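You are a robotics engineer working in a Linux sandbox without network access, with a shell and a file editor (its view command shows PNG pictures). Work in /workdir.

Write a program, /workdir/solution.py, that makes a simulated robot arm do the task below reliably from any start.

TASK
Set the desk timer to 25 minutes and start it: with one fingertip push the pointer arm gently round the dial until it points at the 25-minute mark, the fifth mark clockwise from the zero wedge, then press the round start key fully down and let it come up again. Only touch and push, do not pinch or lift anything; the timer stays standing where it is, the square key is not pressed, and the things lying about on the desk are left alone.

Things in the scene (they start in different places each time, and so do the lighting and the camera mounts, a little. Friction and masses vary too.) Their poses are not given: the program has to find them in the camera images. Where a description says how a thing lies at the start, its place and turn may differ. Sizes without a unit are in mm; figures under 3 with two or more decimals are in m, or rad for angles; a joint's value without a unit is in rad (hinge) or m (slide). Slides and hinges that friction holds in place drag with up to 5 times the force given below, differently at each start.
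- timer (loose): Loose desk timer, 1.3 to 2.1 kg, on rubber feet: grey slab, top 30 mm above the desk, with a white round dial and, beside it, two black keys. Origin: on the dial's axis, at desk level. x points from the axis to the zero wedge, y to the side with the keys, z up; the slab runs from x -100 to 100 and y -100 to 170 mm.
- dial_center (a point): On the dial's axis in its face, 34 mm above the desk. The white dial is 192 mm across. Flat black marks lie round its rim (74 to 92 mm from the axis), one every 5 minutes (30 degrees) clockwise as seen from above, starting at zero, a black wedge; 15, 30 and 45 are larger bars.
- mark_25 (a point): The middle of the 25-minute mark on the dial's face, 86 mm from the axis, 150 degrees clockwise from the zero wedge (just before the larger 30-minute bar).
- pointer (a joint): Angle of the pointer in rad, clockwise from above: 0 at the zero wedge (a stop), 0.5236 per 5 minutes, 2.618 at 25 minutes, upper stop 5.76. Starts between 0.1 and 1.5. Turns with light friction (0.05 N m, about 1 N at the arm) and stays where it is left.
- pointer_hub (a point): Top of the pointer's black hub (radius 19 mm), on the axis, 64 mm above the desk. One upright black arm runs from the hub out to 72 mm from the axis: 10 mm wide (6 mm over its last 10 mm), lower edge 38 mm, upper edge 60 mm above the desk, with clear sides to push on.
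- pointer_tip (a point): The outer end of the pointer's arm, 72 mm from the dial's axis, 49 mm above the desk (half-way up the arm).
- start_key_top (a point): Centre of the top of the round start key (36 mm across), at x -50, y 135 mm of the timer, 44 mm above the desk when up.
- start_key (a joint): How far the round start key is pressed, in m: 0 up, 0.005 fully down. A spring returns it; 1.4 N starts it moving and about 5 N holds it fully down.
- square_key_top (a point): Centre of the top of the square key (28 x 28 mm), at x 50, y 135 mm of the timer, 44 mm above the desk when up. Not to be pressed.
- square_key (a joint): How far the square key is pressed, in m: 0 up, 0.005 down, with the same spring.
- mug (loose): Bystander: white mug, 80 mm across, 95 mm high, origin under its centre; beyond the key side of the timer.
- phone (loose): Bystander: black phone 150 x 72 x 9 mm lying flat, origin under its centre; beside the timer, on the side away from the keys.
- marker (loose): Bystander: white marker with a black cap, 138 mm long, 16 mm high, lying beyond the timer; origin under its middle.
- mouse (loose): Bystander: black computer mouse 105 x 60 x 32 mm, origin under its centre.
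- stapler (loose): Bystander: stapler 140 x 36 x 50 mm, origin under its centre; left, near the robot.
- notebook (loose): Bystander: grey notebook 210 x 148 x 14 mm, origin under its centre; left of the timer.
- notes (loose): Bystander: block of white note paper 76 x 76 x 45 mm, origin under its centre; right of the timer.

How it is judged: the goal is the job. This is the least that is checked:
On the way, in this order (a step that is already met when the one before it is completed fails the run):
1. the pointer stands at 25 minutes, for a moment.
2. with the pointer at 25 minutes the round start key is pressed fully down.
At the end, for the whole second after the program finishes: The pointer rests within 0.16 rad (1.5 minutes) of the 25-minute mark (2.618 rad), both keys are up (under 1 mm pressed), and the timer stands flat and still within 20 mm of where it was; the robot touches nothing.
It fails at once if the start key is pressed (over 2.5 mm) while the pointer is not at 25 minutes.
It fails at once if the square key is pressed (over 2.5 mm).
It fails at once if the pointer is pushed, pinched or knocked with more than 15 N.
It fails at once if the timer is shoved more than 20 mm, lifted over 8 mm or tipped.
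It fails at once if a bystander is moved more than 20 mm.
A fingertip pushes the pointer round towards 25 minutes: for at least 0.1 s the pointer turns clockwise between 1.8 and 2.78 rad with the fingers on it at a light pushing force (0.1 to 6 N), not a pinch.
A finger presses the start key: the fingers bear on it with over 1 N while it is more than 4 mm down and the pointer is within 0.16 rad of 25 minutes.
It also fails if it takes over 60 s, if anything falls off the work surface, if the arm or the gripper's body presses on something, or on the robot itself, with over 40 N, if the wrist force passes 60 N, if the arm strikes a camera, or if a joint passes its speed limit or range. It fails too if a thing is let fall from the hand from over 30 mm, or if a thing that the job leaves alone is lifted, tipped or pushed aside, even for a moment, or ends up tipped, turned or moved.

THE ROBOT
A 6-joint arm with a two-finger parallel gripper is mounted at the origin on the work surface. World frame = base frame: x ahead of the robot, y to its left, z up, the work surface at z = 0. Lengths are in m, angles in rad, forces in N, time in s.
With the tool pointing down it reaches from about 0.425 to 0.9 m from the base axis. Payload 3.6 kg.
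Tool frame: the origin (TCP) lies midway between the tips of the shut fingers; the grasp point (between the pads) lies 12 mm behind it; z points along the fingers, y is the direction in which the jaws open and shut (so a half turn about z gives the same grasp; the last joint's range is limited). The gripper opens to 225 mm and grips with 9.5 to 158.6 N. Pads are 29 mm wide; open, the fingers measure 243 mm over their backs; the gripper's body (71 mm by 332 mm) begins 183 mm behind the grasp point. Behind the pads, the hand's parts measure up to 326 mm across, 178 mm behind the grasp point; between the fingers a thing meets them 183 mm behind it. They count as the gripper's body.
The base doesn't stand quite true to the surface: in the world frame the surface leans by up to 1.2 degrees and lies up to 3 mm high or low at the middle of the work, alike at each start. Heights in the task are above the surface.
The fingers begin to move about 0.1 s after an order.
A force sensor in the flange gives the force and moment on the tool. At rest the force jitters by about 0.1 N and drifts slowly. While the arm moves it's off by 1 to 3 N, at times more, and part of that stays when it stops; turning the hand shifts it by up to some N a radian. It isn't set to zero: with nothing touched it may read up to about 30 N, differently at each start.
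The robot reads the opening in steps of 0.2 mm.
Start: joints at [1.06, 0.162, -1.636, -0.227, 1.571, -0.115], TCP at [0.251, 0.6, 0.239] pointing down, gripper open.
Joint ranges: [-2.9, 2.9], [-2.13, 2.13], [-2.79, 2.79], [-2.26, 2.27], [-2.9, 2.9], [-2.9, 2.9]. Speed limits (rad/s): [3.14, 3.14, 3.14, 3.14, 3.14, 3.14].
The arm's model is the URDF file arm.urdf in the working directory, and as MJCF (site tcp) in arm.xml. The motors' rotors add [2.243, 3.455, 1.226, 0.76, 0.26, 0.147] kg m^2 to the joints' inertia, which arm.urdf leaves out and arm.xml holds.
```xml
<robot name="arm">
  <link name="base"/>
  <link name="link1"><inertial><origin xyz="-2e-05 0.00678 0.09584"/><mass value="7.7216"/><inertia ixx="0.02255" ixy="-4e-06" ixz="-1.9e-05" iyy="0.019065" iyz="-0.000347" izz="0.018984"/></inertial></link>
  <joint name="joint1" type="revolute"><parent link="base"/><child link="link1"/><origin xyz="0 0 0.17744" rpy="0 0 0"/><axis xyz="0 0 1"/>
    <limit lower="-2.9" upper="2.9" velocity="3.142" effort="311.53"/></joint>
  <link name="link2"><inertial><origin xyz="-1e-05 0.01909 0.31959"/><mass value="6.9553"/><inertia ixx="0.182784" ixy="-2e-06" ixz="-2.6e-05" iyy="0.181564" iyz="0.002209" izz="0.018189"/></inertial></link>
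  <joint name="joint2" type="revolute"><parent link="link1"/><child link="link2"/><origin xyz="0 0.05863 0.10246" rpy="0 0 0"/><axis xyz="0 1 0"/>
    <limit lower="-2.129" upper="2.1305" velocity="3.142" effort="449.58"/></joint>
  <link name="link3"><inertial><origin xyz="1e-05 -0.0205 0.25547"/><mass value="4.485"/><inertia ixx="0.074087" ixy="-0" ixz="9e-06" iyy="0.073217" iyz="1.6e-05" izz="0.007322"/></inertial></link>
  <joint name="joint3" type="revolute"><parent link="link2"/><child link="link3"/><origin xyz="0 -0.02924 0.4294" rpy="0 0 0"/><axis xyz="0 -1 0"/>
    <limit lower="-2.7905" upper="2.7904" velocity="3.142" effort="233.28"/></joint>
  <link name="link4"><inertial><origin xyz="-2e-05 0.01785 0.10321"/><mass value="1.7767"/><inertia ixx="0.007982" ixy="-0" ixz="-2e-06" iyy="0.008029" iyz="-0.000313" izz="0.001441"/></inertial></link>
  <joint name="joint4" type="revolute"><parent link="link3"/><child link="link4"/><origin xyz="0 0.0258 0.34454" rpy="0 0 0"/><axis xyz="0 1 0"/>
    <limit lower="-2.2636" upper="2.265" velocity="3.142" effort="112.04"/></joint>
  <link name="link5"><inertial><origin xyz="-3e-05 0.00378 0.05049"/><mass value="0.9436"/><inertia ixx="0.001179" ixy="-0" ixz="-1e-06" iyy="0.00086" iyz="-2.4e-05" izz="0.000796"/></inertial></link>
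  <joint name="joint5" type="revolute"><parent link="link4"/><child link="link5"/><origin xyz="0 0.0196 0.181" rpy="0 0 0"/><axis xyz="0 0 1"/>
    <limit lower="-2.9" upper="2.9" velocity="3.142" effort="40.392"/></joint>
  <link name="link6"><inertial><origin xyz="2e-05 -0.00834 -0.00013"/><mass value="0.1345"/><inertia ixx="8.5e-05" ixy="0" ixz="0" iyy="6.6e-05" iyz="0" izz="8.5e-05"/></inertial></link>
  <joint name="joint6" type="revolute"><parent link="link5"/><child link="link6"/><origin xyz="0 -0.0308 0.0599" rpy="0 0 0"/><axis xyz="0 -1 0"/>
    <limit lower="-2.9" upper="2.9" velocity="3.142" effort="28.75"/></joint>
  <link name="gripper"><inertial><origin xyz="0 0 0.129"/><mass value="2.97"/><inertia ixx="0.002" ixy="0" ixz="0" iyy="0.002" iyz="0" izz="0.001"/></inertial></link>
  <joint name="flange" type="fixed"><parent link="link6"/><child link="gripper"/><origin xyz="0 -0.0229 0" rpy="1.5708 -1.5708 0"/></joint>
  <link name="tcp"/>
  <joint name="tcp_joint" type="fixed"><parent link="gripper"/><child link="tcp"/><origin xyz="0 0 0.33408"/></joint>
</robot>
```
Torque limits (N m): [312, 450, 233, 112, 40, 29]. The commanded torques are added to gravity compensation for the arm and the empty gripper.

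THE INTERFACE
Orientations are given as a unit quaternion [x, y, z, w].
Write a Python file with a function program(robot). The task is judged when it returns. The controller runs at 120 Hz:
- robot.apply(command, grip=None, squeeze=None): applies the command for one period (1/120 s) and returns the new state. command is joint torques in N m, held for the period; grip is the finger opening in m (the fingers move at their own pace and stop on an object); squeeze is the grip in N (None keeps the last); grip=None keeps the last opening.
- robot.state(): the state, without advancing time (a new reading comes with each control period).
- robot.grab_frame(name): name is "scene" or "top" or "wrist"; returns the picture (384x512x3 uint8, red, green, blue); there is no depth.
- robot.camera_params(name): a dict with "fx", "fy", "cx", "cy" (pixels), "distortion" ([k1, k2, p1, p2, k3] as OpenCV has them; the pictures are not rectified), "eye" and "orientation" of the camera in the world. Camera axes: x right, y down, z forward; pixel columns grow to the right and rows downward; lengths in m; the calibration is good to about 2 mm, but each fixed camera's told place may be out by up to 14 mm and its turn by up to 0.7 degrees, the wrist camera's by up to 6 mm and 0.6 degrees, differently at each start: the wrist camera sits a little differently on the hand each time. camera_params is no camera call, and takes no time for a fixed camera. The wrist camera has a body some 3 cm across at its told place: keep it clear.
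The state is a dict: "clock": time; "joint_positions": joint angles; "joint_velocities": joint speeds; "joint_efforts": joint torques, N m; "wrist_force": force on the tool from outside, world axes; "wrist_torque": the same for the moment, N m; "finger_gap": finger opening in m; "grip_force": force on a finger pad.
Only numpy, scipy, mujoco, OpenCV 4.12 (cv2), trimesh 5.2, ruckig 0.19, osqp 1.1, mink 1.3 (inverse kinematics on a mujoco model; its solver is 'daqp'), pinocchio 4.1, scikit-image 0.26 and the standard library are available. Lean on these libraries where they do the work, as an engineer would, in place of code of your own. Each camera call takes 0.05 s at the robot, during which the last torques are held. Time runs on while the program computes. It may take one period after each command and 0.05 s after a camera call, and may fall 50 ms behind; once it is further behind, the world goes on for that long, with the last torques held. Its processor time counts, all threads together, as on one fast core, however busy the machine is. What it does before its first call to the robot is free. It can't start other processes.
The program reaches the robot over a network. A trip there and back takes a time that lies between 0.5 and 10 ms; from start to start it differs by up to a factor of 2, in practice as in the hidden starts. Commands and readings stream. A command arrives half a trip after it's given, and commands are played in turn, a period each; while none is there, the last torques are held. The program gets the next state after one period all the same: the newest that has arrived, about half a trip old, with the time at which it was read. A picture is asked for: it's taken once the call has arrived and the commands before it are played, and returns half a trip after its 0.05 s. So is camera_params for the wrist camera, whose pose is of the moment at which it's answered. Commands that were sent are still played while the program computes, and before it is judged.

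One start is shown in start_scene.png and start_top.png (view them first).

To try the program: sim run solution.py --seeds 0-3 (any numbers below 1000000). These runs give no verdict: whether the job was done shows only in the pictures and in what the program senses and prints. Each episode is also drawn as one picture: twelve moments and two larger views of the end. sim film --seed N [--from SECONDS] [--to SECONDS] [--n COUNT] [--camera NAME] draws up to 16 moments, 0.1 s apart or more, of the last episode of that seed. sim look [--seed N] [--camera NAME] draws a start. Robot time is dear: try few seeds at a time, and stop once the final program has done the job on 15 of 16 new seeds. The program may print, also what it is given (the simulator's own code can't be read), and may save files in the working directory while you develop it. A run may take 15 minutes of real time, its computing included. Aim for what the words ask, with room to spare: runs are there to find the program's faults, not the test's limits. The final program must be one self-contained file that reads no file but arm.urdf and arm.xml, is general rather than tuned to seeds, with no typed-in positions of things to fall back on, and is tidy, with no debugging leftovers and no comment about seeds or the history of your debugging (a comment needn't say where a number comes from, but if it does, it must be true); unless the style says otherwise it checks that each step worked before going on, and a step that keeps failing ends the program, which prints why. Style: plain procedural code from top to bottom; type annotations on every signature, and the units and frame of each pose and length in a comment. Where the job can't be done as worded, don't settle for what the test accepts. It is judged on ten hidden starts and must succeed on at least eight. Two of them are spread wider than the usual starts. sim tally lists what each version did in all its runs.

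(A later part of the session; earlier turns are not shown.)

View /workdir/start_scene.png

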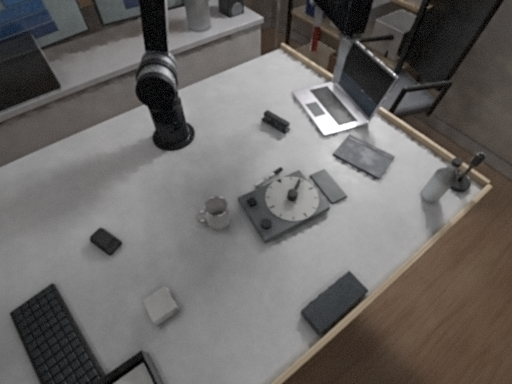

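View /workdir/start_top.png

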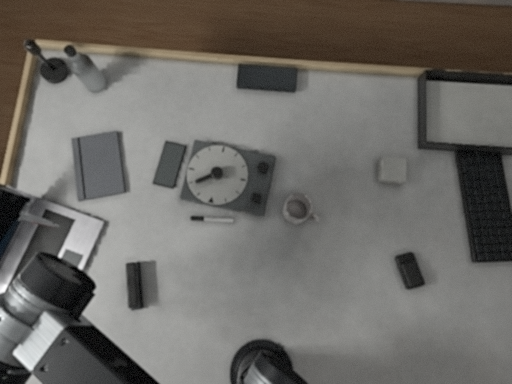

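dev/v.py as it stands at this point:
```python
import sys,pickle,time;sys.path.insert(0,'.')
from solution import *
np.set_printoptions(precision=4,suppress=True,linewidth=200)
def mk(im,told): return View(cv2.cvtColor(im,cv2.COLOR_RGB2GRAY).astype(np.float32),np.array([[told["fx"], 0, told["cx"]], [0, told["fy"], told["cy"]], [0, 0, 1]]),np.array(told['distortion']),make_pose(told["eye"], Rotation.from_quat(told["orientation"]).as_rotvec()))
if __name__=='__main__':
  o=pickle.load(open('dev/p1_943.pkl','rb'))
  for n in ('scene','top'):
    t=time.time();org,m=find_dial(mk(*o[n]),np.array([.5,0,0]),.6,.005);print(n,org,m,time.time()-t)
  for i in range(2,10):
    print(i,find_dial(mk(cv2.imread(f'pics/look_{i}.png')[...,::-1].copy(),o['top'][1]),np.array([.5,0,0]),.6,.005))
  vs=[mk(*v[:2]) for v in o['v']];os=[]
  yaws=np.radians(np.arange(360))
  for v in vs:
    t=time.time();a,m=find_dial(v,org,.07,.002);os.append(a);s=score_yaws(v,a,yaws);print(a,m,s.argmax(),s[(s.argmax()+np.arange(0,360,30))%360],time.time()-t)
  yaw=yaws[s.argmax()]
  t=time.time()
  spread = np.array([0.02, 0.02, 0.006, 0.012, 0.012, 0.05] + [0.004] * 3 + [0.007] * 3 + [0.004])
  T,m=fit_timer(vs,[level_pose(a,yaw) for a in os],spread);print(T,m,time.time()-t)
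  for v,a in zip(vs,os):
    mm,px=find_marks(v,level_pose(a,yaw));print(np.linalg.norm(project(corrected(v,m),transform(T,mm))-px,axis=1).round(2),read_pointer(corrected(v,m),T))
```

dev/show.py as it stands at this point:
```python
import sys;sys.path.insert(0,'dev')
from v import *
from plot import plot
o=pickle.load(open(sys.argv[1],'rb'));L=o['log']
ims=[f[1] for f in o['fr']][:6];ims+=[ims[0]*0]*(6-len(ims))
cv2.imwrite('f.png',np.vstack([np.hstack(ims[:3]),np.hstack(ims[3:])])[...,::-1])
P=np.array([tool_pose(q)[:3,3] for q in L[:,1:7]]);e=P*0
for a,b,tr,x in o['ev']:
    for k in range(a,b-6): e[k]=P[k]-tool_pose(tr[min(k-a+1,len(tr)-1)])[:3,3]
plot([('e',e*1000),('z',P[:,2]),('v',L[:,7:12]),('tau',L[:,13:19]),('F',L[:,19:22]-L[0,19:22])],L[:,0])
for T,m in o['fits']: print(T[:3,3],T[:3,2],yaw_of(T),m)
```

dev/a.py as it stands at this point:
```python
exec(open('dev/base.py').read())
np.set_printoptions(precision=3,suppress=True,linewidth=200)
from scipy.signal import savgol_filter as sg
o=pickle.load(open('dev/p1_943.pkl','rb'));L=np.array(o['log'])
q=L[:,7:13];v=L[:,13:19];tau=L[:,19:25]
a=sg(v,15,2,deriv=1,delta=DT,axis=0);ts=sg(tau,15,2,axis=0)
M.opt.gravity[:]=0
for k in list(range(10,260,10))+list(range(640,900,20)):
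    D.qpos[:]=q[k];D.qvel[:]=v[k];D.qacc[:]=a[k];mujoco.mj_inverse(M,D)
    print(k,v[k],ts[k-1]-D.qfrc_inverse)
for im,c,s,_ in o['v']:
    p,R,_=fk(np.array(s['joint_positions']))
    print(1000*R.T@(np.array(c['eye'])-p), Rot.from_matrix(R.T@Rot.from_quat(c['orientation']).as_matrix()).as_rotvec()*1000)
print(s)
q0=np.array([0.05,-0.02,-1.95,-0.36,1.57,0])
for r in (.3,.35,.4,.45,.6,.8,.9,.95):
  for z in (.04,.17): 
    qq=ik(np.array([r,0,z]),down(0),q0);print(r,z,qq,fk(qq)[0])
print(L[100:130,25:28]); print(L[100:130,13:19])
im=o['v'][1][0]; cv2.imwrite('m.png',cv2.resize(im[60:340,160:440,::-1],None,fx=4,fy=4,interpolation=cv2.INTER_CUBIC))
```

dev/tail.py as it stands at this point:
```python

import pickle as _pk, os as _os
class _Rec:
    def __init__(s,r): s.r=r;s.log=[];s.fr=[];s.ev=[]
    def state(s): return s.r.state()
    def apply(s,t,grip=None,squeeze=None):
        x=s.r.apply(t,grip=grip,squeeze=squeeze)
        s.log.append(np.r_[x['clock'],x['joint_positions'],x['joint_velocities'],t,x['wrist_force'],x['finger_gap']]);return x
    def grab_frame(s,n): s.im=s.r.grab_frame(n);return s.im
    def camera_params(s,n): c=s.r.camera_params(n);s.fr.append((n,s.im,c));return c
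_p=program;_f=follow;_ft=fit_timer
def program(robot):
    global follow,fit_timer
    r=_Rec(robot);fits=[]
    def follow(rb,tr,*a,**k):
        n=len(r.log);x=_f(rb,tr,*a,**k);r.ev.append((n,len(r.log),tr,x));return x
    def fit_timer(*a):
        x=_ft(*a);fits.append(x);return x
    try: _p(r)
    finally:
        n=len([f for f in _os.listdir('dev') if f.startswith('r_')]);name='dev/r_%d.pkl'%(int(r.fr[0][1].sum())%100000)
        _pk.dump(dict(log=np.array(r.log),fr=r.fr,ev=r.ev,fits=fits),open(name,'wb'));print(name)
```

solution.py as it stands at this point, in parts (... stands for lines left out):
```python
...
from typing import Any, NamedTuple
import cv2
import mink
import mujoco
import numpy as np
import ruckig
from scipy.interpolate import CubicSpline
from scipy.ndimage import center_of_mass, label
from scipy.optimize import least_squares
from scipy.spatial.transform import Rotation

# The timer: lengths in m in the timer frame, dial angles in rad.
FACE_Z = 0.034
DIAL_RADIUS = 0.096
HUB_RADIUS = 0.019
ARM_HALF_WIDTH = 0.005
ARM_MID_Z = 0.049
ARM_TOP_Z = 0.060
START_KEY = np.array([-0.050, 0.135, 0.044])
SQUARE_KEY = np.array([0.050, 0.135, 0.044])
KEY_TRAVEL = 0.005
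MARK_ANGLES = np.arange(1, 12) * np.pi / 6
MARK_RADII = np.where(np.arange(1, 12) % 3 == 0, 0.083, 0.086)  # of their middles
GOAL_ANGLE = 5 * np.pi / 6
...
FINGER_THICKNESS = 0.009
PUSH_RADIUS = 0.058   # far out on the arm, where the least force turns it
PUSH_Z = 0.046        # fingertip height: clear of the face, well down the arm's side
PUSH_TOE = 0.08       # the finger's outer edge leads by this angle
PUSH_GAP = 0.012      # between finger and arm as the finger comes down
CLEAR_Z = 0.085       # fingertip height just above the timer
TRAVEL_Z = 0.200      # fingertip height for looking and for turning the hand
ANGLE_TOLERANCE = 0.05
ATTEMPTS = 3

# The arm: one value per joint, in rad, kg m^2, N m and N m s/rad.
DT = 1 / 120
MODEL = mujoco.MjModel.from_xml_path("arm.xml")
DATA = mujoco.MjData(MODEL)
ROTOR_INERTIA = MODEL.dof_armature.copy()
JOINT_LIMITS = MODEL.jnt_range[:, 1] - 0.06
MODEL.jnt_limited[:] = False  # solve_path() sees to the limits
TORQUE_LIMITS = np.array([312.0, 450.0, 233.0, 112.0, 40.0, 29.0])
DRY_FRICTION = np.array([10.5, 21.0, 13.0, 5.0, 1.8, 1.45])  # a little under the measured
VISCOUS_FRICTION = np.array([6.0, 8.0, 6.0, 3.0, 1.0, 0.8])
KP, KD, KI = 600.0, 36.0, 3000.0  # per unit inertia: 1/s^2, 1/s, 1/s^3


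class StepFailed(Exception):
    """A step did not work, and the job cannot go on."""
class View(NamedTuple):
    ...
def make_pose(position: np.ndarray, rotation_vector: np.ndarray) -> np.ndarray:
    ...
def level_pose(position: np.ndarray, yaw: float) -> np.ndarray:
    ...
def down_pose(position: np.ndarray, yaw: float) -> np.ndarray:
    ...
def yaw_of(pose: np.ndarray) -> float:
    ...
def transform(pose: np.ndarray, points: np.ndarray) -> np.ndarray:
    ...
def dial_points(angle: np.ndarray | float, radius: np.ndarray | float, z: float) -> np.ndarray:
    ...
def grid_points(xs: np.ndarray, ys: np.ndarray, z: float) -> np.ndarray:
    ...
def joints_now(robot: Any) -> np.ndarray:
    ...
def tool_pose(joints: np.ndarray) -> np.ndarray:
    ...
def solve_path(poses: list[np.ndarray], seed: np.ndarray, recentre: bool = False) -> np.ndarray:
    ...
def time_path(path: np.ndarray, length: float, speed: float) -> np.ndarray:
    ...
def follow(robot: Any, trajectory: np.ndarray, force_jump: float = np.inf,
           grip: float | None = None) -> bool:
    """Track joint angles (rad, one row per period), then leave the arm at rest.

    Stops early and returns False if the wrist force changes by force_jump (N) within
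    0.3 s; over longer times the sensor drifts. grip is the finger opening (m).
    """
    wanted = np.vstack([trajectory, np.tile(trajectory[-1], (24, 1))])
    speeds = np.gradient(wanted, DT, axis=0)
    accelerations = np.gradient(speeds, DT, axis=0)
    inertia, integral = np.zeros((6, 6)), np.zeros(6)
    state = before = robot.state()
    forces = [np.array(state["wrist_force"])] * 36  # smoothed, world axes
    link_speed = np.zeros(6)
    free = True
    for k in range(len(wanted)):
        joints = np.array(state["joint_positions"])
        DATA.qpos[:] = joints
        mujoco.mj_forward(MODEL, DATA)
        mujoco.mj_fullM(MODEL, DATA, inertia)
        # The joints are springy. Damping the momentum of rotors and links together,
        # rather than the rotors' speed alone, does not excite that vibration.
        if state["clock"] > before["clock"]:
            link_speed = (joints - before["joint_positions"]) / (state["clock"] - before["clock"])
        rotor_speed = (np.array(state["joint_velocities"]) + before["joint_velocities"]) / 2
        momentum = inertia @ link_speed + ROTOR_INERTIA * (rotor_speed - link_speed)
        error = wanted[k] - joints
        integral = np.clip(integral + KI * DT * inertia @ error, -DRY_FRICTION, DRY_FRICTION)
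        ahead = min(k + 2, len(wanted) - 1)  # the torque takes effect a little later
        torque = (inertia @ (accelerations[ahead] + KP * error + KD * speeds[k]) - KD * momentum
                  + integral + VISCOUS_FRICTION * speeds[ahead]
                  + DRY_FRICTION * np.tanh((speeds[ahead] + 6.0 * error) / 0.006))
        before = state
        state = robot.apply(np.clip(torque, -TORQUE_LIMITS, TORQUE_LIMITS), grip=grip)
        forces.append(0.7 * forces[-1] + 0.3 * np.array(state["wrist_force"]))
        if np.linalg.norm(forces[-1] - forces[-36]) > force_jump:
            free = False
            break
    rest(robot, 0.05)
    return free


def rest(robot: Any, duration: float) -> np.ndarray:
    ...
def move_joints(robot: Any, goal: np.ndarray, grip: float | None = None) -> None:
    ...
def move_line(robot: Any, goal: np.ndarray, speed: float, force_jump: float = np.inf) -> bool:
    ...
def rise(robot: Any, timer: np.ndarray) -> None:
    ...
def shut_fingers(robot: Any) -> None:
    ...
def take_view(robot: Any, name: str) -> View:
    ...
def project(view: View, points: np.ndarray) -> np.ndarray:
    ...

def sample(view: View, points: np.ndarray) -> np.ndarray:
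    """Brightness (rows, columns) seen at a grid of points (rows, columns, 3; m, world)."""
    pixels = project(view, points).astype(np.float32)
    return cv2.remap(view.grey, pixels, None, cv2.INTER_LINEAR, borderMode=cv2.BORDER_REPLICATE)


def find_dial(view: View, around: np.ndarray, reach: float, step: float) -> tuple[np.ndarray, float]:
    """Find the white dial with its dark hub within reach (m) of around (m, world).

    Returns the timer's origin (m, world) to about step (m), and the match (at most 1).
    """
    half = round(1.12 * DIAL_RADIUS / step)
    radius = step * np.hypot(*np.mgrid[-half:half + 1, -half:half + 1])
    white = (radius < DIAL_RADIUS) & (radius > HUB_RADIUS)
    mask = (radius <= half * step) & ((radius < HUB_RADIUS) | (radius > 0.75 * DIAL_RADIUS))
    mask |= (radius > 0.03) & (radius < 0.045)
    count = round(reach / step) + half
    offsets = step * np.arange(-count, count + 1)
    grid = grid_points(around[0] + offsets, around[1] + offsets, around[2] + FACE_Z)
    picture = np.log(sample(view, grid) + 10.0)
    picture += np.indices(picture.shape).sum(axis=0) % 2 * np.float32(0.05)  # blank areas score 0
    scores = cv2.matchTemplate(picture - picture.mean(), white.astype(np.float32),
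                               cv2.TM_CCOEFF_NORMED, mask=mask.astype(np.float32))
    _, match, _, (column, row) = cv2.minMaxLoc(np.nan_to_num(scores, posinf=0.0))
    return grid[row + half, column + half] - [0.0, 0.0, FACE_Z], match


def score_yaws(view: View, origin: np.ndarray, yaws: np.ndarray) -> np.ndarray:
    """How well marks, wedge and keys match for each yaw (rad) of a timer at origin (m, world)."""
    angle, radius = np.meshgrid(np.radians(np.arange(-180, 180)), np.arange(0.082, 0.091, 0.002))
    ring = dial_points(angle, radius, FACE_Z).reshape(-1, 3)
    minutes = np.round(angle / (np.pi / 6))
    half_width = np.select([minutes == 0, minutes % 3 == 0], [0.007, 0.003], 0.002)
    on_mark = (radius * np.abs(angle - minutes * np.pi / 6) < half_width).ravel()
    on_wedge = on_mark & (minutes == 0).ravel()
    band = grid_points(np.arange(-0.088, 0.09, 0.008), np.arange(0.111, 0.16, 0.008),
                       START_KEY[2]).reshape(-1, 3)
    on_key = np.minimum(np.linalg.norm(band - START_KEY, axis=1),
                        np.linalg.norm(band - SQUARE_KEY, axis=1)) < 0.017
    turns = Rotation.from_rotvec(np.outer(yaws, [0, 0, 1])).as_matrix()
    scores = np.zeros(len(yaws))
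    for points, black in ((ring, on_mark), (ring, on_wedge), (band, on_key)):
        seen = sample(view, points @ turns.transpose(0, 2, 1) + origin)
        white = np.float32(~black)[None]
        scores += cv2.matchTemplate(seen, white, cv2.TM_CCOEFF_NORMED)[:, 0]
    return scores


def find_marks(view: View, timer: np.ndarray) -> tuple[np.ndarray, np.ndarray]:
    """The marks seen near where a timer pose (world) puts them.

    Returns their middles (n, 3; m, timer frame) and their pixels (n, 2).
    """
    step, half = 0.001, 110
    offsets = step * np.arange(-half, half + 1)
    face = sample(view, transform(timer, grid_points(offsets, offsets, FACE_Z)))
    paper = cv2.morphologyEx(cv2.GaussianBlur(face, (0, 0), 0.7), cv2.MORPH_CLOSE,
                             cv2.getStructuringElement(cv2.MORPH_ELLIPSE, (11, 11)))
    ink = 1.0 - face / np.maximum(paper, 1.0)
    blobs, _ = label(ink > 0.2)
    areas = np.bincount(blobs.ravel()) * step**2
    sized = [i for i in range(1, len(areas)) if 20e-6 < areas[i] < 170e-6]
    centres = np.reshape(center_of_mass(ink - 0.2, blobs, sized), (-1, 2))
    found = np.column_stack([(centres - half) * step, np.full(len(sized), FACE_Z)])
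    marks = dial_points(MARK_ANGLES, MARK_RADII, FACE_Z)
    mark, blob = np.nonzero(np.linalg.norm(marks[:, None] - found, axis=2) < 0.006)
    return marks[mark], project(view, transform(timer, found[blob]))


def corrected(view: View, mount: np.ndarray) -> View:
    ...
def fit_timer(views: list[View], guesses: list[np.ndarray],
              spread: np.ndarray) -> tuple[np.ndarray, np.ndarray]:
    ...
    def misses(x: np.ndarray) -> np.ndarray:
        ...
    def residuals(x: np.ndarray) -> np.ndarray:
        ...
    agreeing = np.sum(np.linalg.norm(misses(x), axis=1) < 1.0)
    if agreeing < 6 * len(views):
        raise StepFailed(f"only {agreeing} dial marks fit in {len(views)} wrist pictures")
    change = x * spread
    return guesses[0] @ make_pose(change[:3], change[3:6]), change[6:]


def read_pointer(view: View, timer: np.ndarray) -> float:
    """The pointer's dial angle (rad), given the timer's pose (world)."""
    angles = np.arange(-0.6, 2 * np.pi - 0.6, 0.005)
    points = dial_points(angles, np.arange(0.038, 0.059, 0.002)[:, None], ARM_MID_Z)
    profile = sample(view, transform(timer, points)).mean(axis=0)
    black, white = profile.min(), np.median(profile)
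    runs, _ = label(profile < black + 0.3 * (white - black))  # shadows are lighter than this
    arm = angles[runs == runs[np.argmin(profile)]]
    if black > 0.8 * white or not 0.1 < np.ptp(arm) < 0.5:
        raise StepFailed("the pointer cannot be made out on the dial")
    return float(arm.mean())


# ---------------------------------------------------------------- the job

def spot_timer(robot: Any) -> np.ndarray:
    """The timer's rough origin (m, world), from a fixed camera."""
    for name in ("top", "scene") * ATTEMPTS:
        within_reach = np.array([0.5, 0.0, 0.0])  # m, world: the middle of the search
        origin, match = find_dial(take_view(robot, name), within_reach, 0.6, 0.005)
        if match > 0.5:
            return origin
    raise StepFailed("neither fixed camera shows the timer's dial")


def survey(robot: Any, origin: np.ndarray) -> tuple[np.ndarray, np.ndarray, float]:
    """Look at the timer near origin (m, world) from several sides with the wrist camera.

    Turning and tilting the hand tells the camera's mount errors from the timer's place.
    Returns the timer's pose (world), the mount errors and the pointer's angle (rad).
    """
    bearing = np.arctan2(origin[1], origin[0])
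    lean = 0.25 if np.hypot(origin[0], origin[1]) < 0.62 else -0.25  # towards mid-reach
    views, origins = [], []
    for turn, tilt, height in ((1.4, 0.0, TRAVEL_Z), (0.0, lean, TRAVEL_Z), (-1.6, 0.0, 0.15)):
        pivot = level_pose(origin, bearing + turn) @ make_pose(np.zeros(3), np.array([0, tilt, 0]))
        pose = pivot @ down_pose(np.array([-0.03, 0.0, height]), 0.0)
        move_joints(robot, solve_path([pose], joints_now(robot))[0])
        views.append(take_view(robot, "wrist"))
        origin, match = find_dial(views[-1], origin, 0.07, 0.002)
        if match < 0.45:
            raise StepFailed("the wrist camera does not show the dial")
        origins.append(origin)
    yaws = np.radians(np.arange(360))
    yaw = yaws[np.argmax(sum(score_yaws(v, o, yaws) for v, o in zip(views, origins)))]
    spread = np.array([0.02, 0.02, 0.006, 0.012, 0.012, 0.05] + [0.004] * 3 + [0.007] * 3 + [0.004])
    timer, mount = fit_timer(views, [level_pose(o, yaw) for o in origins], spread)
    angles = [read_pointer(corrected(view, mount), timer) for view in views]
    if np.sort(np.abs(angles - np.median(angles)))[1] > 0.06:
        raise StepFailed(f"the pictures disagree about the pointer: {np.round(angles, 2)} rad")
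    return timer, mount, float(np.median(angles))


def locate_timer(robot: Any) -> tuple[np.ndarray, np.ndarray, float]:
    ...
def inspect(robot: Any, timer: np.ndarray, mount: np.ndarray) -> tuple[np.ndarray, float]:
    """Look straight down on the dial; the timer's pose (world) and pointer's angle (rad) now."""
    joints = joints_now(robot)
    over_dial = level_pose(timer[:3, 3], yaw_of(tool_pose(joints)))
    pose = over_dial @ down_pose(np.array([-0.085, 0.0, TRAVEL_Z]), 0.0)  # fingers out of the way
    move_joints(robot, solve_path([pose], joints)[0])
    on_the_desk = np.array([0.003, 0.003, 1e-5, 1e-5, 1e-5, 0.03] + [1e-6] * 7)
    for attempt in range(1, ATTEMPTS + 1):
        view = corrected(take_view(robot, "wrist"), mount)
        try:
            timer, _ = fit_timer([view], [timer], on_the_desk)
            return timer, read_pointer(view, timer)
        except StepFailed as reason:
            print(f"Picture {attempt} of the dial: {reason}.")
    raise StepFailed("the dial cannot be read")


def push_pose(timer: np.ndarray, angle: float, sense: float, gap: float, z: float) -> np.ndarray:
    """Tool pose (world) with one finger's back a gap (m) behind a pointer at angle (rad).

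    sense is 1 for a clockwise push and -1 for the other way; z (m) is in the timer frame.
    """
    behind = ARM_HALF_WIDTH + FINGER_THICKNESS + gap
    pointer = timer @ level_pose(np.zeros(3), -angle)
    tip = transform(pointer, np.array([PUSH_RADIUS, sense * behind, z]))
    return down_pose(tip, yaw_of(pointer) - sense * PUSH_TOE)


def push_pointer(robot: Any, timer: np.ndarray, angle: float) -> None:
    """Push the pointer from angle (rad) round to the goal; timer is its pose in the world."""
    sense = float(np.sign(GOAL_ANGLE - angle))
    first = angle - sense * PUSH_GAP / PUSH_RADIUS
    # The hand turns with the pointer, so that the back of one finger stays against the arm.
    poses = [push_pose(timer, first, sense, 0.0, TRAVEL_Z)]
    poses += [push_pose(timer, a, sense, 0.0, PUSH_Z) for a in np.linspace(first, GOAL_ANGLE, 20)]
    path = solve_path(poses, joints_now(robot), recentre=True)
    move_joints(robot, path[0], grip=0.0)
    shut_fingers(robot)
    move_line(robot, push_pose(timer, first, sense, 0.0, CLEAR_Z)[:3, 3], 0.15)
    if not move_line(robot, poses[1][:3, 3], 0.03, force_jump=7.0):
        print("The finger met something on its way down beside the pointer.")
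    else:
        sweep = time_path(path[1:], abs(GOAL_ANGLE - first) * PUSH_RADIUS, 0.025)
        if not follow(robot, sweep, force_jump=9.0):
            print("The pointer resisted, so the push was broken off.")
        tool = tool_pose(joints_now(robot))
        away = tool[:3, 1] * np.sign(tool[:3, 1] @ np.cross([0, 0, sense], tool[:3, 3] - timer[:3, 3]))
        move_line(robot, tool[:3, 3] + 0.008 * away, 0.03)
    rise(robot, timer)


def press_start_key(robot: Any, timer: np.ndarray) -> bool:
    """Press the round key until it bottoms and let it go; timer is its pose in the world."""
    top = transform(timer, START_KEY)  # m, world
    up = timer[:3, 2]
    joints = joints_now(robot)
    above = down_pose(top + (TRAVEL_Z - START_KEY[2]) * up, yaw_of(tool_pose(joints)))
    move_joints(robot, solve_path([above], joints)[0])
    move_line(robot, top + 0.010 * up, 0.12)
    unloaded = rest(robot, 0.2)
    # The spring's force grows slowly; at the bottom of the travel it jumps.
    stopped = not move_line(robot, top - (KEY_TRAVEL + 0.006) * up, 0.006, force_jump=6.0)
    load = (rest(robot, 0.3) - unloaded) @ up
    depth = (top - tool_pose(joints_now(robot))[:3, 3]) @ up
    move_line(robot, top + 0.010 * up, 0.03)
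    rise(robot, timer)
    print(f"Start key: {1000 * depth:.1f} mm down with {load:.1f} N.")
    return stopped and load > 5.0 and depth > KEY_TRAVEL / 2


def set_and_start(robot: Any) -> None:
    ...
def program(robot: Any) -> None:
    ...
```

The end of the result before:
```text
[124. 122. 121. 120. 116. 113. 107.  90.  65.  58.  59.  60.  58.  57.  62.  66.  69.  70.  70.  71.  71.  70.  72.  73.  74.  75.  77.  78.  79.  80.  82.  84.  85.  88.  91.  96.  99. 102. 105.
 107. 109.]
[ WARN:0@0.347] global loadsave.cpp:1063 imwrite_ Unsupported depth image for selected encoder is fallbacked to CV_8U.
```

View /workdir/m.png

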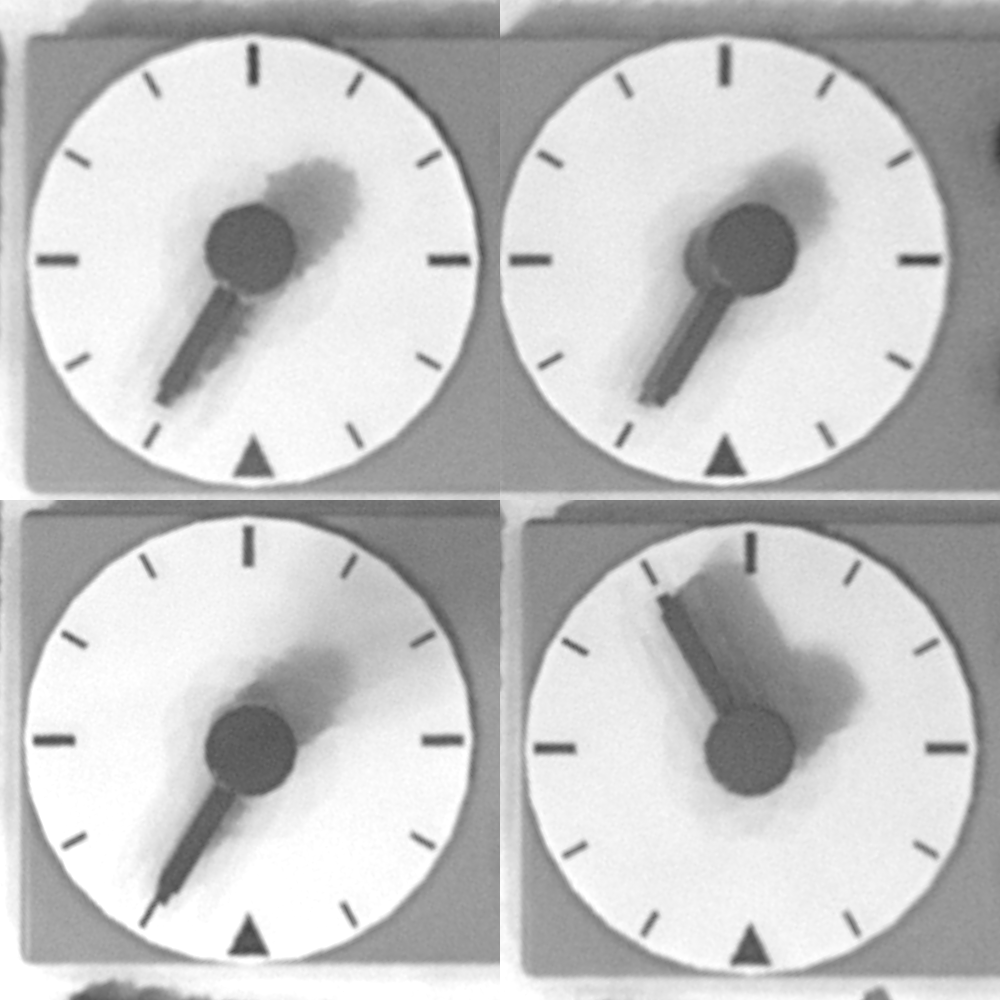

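```bash
cd /workdir; python3 - <<'E'
s=open('solution.py').read()
a=s.index('def read_pointer');b=s.index('# ---------------------------------------------------------------- the job')
s=s[:a]+'''def read_pointer(view: View, timer: np.ndarray) -> float:
    """The pointer's dial angle (rad), given the timer's pose (world).

    Its shadow can be as dark as the arm, so the arm is found by its two sharp, straight edges.
    """
    angles = np.arange(-0.5, 2 * np.pi - 0.5, 0.005)
    radii = np.r_[np.arange(0.030, 0.061, 0.002), 0.065, 0.067, 0.069][:, None]
    half_width = np.where(radii < ARM_SHOULDER, ARM_HALF_WIDTH, TIP_HALF_WIDTH)[..., None]
    middle = dial_points(angles, radii, 0.0)
    eye = transform(np.linalg.inv(timer), view.camera[:3, 3])  # m, timer frame
    contrast = np.zeros(len(angles))
    for side in (-1, 1):
        outward = dial_points(angles + side * np.pi / 2, 1.0, 0.0)
        edge = middle + half_width * outward
        edge[..., 2] = np.where(outward @ eye > ARM_HALF_WIDTH, ARM_BOTTOM_Z, ARM_TOP_Z)
        outside = sample(view, transform(timer, edge + 0.0015 * outward))
        inside = sample(view, transform(timer, edge - 0.0015 * outward))
        contrast += np.log((outside + 5.0) / (inside + 5.0)).mean(axis=0)
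    if contrast.max() < 0.2:
        raise StepFailed("the pointer cannot be made out on the dial")
    return float(angles[np.argmax(contrast)])


'''+s[b:]
s=s.replace('''ARM_MID_Z = 0.049
''','''TIP_HALF_WIDTH = 0.003
ARM_SHOULDER = 0.062  # radius at which the arm narrows to its tip
ARM_BOTTOM_Z = 0.038
''')
open('solution.py','w').write(s)
E
cat > dev/chk.py <<'E'
import sys;sys.path.insert(0,'dev')
from v import *
import solution as S,inspect as I
src=I.getsource(S.read_pointer).replace('return float(angles[np.argmax(contrast)])','a=angles[np.argmax(contrast)];return "%.3f(%.2f/%.2f)"%(a,contrast.max(),contrast[abs(angles-a)>.08].max())').replace('< 0.2','< 0')
exec(src)
for f in sys.argv[1:]:
    o=pickle.load(open(f,'rb'));T,m=o['fits'][0];W=[mk(*x[1:]) for x in o['fr'] if x[0]=='wrist']
    _,m0=find_dial(mk(*o['fr'][0][1:]),np.array([.5,0,0]),.6,.005)
    D=[find_dial(v,T[:3,3]*[1,1,0],.07,.002) for v in W[:3]];yaws=np.radians(np.arange(360))
    s=sum(score_yaws(v,d[0],yaws) for v,d in zip(W,D));s=np.roll(s,-s.argmax())
    n=[]
    for v in W:
        v=corrected(v,m);mm,px=find_marks(v,T);n.append(int((np.linalg.norm(project(v,transform(T,mm))-px,axis=1)<1).sum()))
    print(f[4:],'dial %.2f %.2f yaw %.1f/%.1f'%(m0,min(d[1] for d in D),s[0],s[15:-15].max()),n,T[:3,3],T[:2,2],*[read_pointer(corrected(v,m),T) for v in W])
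E
python3 dev/chk.py dev/r_*.pkl; cat solution.py dev/tail.py > dev/rec.py; sim run dev/rec.py --seeds 7
```

```text
r_75192.pkl dial 0.70 0.65 yaw 5.7/3.1 [11, 11, 10, 11, 11, 11] [0.566  0.0139 0.0012] [-0.0017  0.0095] 0.525(0.71/0.17) 0.545(0.80/0.19) 0.540(0.98/0.35) 2.630(0.71/0.07) 2.630(0.71/0.08) 2.630(0.71/0.07)
seed 7: ran (32.87 s, 0.32 s of it while the program computed)
  peaks (forces smoothed over 0.04 s; joint_speed as a share of its limit): {'wrist_N': 12.89, 'joint_speed': 0.51}
  printed:
    Timer at [ 0.3631  0.3386 -0.0025] m, pointer at 0.475 rad.
    Pointer at 2.625 rad, wanted 2.618.
    Start key: 5.7 mm down with 11.6 N.
    Timer set to 25.1 minutes and started.
    dev/r_3689.pkl
seed 7 drawn, picture: /workdir/pics/film_3_7.png
1 run
```

```bash
cd /workdir; python3 dev/show.py dev/r_3689.pkl; python3 dev/chk.py dev/r_3689.pkl; cat > dev/key.py <<'E'
import sys;sys.path.insert(0,'dev')
from v import *
for f in sys.argv[1:]:
    o=pickle.load(open(f,'rb'));L=o['log'];T=o['fits'][1][0];top=transform(T,START_KEY)
    for a,b,tr,x in o['ev']:
        if not x:
            print(f,' '.join('%.1f:%.1f'%(1000*(top-tool_pose(L[k,1:7])[:3,3])[2],L[k-3:k+3,21].mean()-L[a-20:a,21].mean()) for k in range(max(a,b-170),b+30,10)))
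E
python3 dev/key.py dev/r_3689.pkl
```

View /workdir/pics/film_3_7.png

View /workdir/m.png

```text
[ 0.3631  0.3386 -0.0025] [-0.0007  0.0103  0.9999] -2.2230676813590784 [ 0.0012 -0.0008  0.0008  0.0034 -0.0004 -0.0009 -0.0008]
[ 0.3635  0.3386 -0.0025] [-0.0007  0.0103  0.9999] -2.2232354859485532 [ 0.  0. -0. -0.  0.  0. -0.]
[ 0.3635  0.3387 -0.0025] [-0.0007  0.0103  0.9999] -2.223299170058408 [-0.  0. -0.  0.  0.  0. -0.]
r_3689.pkl dial 0.64 0.62 yaw 6.0/3.2 [11, 10, 11, 11, 11] [ 0.3631  0.3386 -0.0025] [-0.0007  0.0103] 0.475(0.66/0.21) 0.470(0.72/0.39) 0.500(0.91/0.18) 2.630(1.42/0.25) 2.630(1.45/0.24)
dev/r_3689.pkl -2.2:0.4 -1.7:0.3 -1.2:0.4 -0.7:0.2 -0.3:0.2 0.3:0.1 0.7:1.9 1.2:1.9 1.7:2.1 2.2:2.9 2.7:2.8 3.2:3.0 3.7:3.6 4.2:3.6 4.7:4.2 5.2:4.7 5.7:7.3 5.7:11.6 5.7:11.6 5.7:11.6
```

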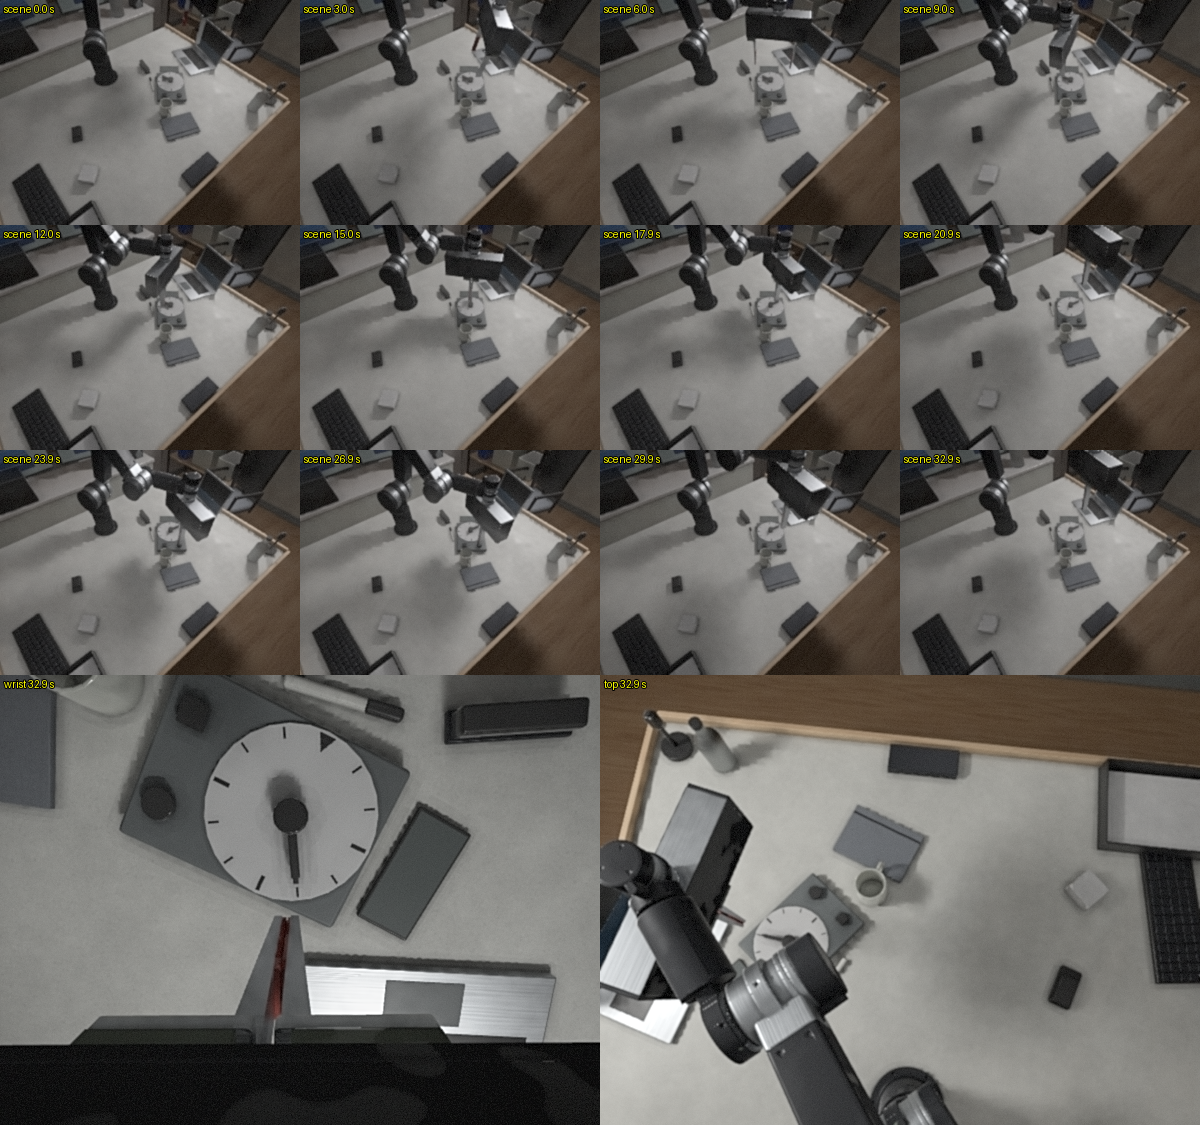

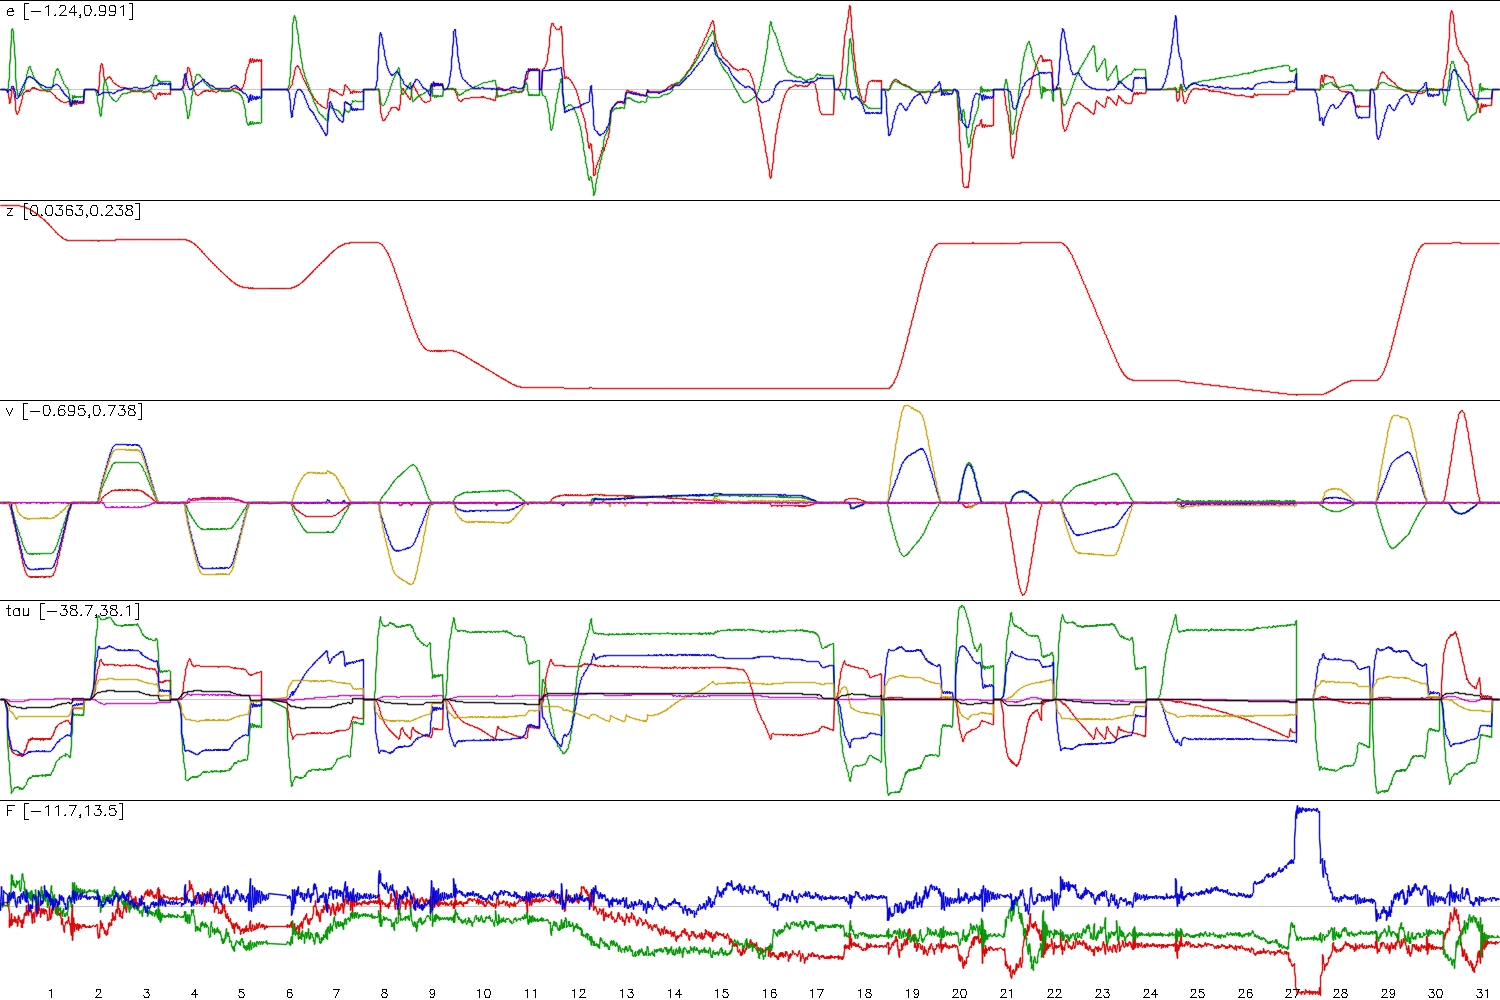

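```bash
cd /workdir; python3 - <<'E'
s=open('solution.py').read()
def R(a,b):
    global s
    assert a in s,a
    s=s.replace(a,b)
R("  # a little under the measured","  # kept low, so it cannot drive a joint")
R("""    wanted = np.vstack([trajectory, np.tile(trajectory[-1], (24, 1))])
""","""    settling, window = round(0.2 / DT), round(0.3 / DT)  # periods
    wanted = np.vstack([trajectory, np.tile(trajectory[-1], (settling, 1))])
""")
R("""    state = before = robot.state()
    forces = [np.array(state["wrist_force"])] * 36  # smoothed, world axes
""","""    forces = [rest(robot, 0.05)] * window  # smoothed, world axes
    state = before = robot.state()
""")
R("forces[-36]","forces[-window]")
R("""    for name in ("top", "scene") * ATTEMPTS:
        within_reach = np.array([0.5, 0.0, 0.0])  # m, world: the middle of the search
        origin, match = find_dial(take_view(robot, name), within_reach, 0.6, 0.005)
        if match > 0.5:
            return origin
""","""    middle, reach = np.array([0.5, 0.0, 0.0]), 0.6  # m, world: all the desk ahead of the arm
    for _ in range(ATTEMPTS):
        origins, matches = zip(*(find_dial(take_view(robot, name), middle, reach, 0.005)
                                 for name in ("top", "scene")))
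        if max(matches) > 0.5:
            return origins[np.argmax(matches)]
""")
R('''from a fixed camera."""''','''from the fixed camera that sees it better."""''')
R("""    lean = 0.25 if np.hypot(origin[0], origin[1]) < 0.62 else -0.25  # towards mid-reach
    views, origins = [], []
""","""    lean = 0.25 if np.hypot(origin[0], origin[1]) < 0.62 else -0.25  # rad, towards mid-reach
    views, origins = [], []
    # The hand's turn and tilt (rad) about the timer's origin, and the fingertips' height (m).
""")
R("""        pose = pivot @ down_pose(np.array([-0.03, 0.0, height]), 0.0)
""","""        pose = pivot @ down_pose(np.array([-0.03, 0.0, height]), 0.0)  # tool in the world
""")
R("""    spread = np.array([0.02, 0.02, 0.006, 0.012, 0.012, 0.05] + [0.004] * 3 + [0.007] * 3 + [0.004])
    timer, mount = fit_timer(views, [level_pose(o, yaw) for o in origins], spread)
""","""    timer, mount = fit_timer(views, [level_pose(o, yaw) for o in origins], SURVEY_SPREAD)
""")
R("""    on_the_desk = np.array([0.003, 0.003, 1e-5, 1e-5, 1e-5, 0.03] + [1e-6] * 7)
""","")
R("[timer], on_the_desk)","[timer], RECHECK_SPREAD)")
R("""# The arm: one value""","""# Expected errors for fit_timer(): the timer's place (m) and turn (rad) in its own frame, then
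# the wrist camera's place (m), turn (rad) and focal length (a share) in the camera frame.
SURVEY_SPREAD = np.r_[0.02, 0.02, 0.006, 0.012, 0.012, 0.05, [0.004] * 3, [0.007] * 3, 0.004]
RECHECK_SPREAD = np.r_[0.003, 0.003, 1e-5, 1e-5, 1e-5, 0.03, [1e-6] * 7]  # it can only slide

# The arm: one value""")
R("""    over_dial = level_pose(timer[:3, 3], yaw_of(tool_pose(joints)))
    pose = over_dial @ down_pose(np.array([-0.085, 0.0, TRAVEL_Z]), 0.0)  # fingers out of the way
""","""    # Tool pose (world) that has the camera over the dial and the shut fingers beside it.
    pose = (level_pose(timer[:3, 3], yaw_of(tool_pose(joints)))
            @ down_pose(np.array([-0.085, 0.0, TRAVEL_Z]), 0.0))
""")
R("sense: float, gap: float, z: float)","sense: float, z: float)")
R("with one finger's back a gap (m) behind a pointer at angle (rad).","with one finger's back against a pointer at angle (rad).")
R("""    behind = ARM_HALF_WIDTH + FINGER_THICKNESS + gap
    pointer = timer @ level_pose(np.zeros(3), -angle)
""","""    behind = ARM_HALF_WIDTH + FINGER_THICKNESS  # m from the arm's middle to the tool's origin
    pointer = timer @ level_pose(np.zeros(3), -angle)  # pose in the world, x along the arm
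""")
s=s.replace("sense, 0.0, ","sense, ")
R("""        tool = tool_pose(joints_now(robot))
        away = tool[:3, 1] * np.sign(tool[:3, 1] @ np.cross([0, 0, sense], tool[:3, 3] - timer[:3, 3]))
        move_line(robot, tool[:3, 3] + 0.008 * away, 0.03)
""","""        tip = tool_pose(joints_now(robot))[:3, 3]  # m, world
        back = sense * np.cross(timer[:3, 2], tip - timer[:3, 3])
        move_line(robot, tip + 0.008 * back / np.linalg.norm(back), 0.03)
""")
R("""    if not move_line(robot, poses[1][:3, 3], 0.03, force_jump=7.0):""","""    if not move_line(robot, poses[1][:3, 3], 0.03, force_jump=7.0):""")
R("""    above = down_pose(top + (TRAVEL_Z - START_KEY[2]) * up, yaw_of(tool_pose(joints)))
    move_joints(robot, solve_path([above], joints)[0])
""","""    above = top + (TRAVEL_Z - START_KEY[2]) * up  # m, world
    move_joints(robot, solve_path([down_pose(above, yaw_of(tool_pose(joints)))], joints)[0])
""")
R("""    load = (rest(robot, 0.3) - unloaded) @ up
    depth = (top - tool_pose(joints_now(robot))[:3, 3]) @ up
""","""    load = (rest(robot, 0.3) - unloaded) @ up  # N
    depth = (top - tool_pose(joints_now(robot))[:3, 3]) @ up  # m below the key's top at rest
""")
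R("""    step, half = 0.001, 110
""","""    step, half = 0.001, 110  # m per cell of the face, and cells from the axis to the edge
""")
R("""    ring = dial_points(angle""","""    # Points (m, timer frame) in a ring through the marks and in a band across the keys.
    ring = dial_points(angle""")
R("""    minutes = np.round(angle / (np.pi / 6))
    half_width = np.select([minutes == 0, minutes % 3 == 0]""","""    mark = np.round(angle / (np.pi / 6))
    half_width = np.select([mark == 0, mark % 3 == 0]""")
R("angle - minutes *","angle - mark *");R("(minutes == 0)","(mark == 0)")
R("""    radii = np.r_[""","""    # Points on the arm's outline (m, timer frame) for each angle it might have.
    radii = np.r_[""")
R("""def find_dial(view: View, around: np.ndarray, reach: float, step: float) -> tuple""","""def find_dial(view: View, around: np.ndarray, reach: float,
              step: float) -> tuple""")
R("""    """+'"""'+"""Press the round key until it bottoms and let it go; timer is its pose in the world."""+'"""',"""    """+'"""'+"""Press the round key of the timer (pose in the world) and let go; True if it bottomed."""+'"""')
open('solution.py','w').write(s)
E
cat > dev/kin.py <<'E'
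import sys;sys.path.insert(0,'.')
import solution as S,numpy as np
rng=np.random.default_rng(0);q0=np.array([1.06,0.162,-1.636,-0.227,1.571,-0.115]);bad=0;mis=[]
for i in range(300):
    r=rng.uniform(.47,.84);b=rng.uniform(-.9,.9);o=np.array([r*np.cos(b),r*np.sin(b),0]);T=S.level_pose(o,rng.uniform(-4,4));q=q0
    try:
        lean=.25 if r<.62 else -.25
        for turn,tilt,h in ((1.4,0,.2),(0,lean,.2),(-1.6,0,.15))*2:
            q=S.solve_path([S.level_pose(o,b+turn)@S.make_pose(np.zeros(3),[0,tilt,0])@S.down_pose([-.03,0,h],0)],q)[0]
            assert q[2]<-.3 and abs(q[4]-1.57)<.1 and abs(q[5]+turn)<.3,q
        f=rng.uniform(.1,1.5)-.2
        P=[S.push_pose(T,f,1,.2)]+[S.push_pose(T,a,1,.046) for a in np.linspace(f,2.618,20)]
        p=S.solve_path(P,q,True);mis.append([abs(np.sin(S.yaw_of(S.tool_pose(p[k]))-S.yaw_of(P[k]))) for k in (0,-1)])
        y=S.yaw_of(S.tool_pose(p[-1]))
        q=S.solve_path([S.level_pose(o,y)@S.down_pose([-.085,0,.2],0)],p[-1])[0]
        k=S.transform(T,S.START_KEY);S.solve_path([S.down_pose(k+[0,0,.156],y),S.down_pose(k-[0,0,.011],y)],q)
    except S.StepFailed as e: print(round(r,3),e,np.hypot(*S.transform(T,S.START_KEY)[:2]))
print(np.max(mis,0))
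E
python3 dev/kin.py
sed -i 's/dev\/r_%d.pkl/dev\/r_%d.pkl/' dev/tail.py
cat solution.py dev/tail.py > dev/inj.py; cat >> dev/inj.py <<'E'
_pp=push_pointer;_n=[0]
def push_pointer(r,t,a):
    global GOAL_ANGLE
    g=GOAL_ANGLE;GOAL_ANGLE+=[.2,0,0][_n[0]];_n[0]+=1
    _pp(r,t,a);GOAL_ANGLE=g
E
sim run dev/inj.py --seeds 5; cat solution.py dev/tail.py > dev/rec.py; sim run dev/rec.py --seeds 2-4
```

```text
0.839 the arm cannot reach [ 0.918 -0.316  0.2  ] 0.971222696113262
0.474 the way to [0.315 0.106 0.033] passes a joint limit 0.3323943792284951
0.472 the way to [0.294 0.155 0.033] passes a joint limit 0.3324810924942679
0.835 the arm cannot reach [ 0.944 -0.21   0.2  ] 0.9664990086713177
0.483 the way to [0.274 0.231 0.033] passes a joint limit 0.35830501599101916
[1.10296191e-06 5.76953531e-02]
seed 5: ran (46.91 s, 0.34 s of it while the program computed)
  peaks (forces smoothed over 0.04 s; joint_speed as a share of its limit): {'wrist_N': 13.3, 'joint_speed': 0.51}
  printed:
    Timer at [ 0.4879  0.2025 -0.0011] m, pointer at 0.185 rad.
    Pointer at 2.810 rad, wanted 2.618.
    Pointer at 2.595 rad, wanted 2.618.
    Start key: 5.6 mm down with 12.5 N.
    Timer set to 24.8 minutes and started.
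    dev/r_47677.pkl
seed 5 drawn, picture: /workdir/pics/film_4_5.png
1 run
seed 2: ran (34.61 s, 0.36 s of it while the program computed)
  peaks (forces smoothed over 0.04 s; joint_speed as a share of its limit): {'wrist_N': 14.01, 'joint_speed': 0.51}
  printed:
    Timer at [5.377e-01 3.120e-02 4.000e-04] m, pointer at 0.940 rad.
    Pointer at 2.610 rad, wanted 2.618.
    Start key: 5.3 mm down with 13.0 N.
    Timer set to 25.0 minutes and started.
    dev/r_86246.pkl
seed 3: ran (36.44 s, 0.41 s of it while the program computed)
  peaks (forces smoothed over 0.04 s; joint_speed as a share of its limit): {'wrist_N': 13.4, 'joint_speed': 0.51}
  printed:
    Timer at [6.245e-01 4.950e-02 5.000e-04] m, pointer at 0.220 rad.
    Pointer at 2.640 rad, wanted 2.618.
    Start key: 5.6 mm down with 12.4 N.
    Timer set to 25.2 minutes and started.
    dev/r_48629.pkl
seed 4: ran (33.91 s, 0.33 s of it while the program computed)
  peaks (forces smoothed over 0.04 s; joint_speed as a share of its limit): {'wrist_N': 13.0, 'joint_speed': 0.51}
  printed:
    Timer at [ 0.6338 -0.0579  0.0012] m, pointer at 0.970 rad.
    Pointer at 2.615 rad, wanted 2.618.
    Start key: 5.2 mm down with 11.8 N.
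    Timer set to 25.0 minutes and started.
    dev/r_40207.pkl
seed 2 drawn, picture: /workdir/pics/film_7_2.png
seed 3 drawn, picture: /workdir/pics/film_7_3.png
seed 4 drawn, picture: /workdir/pics/film_7_4.png
3 run
```

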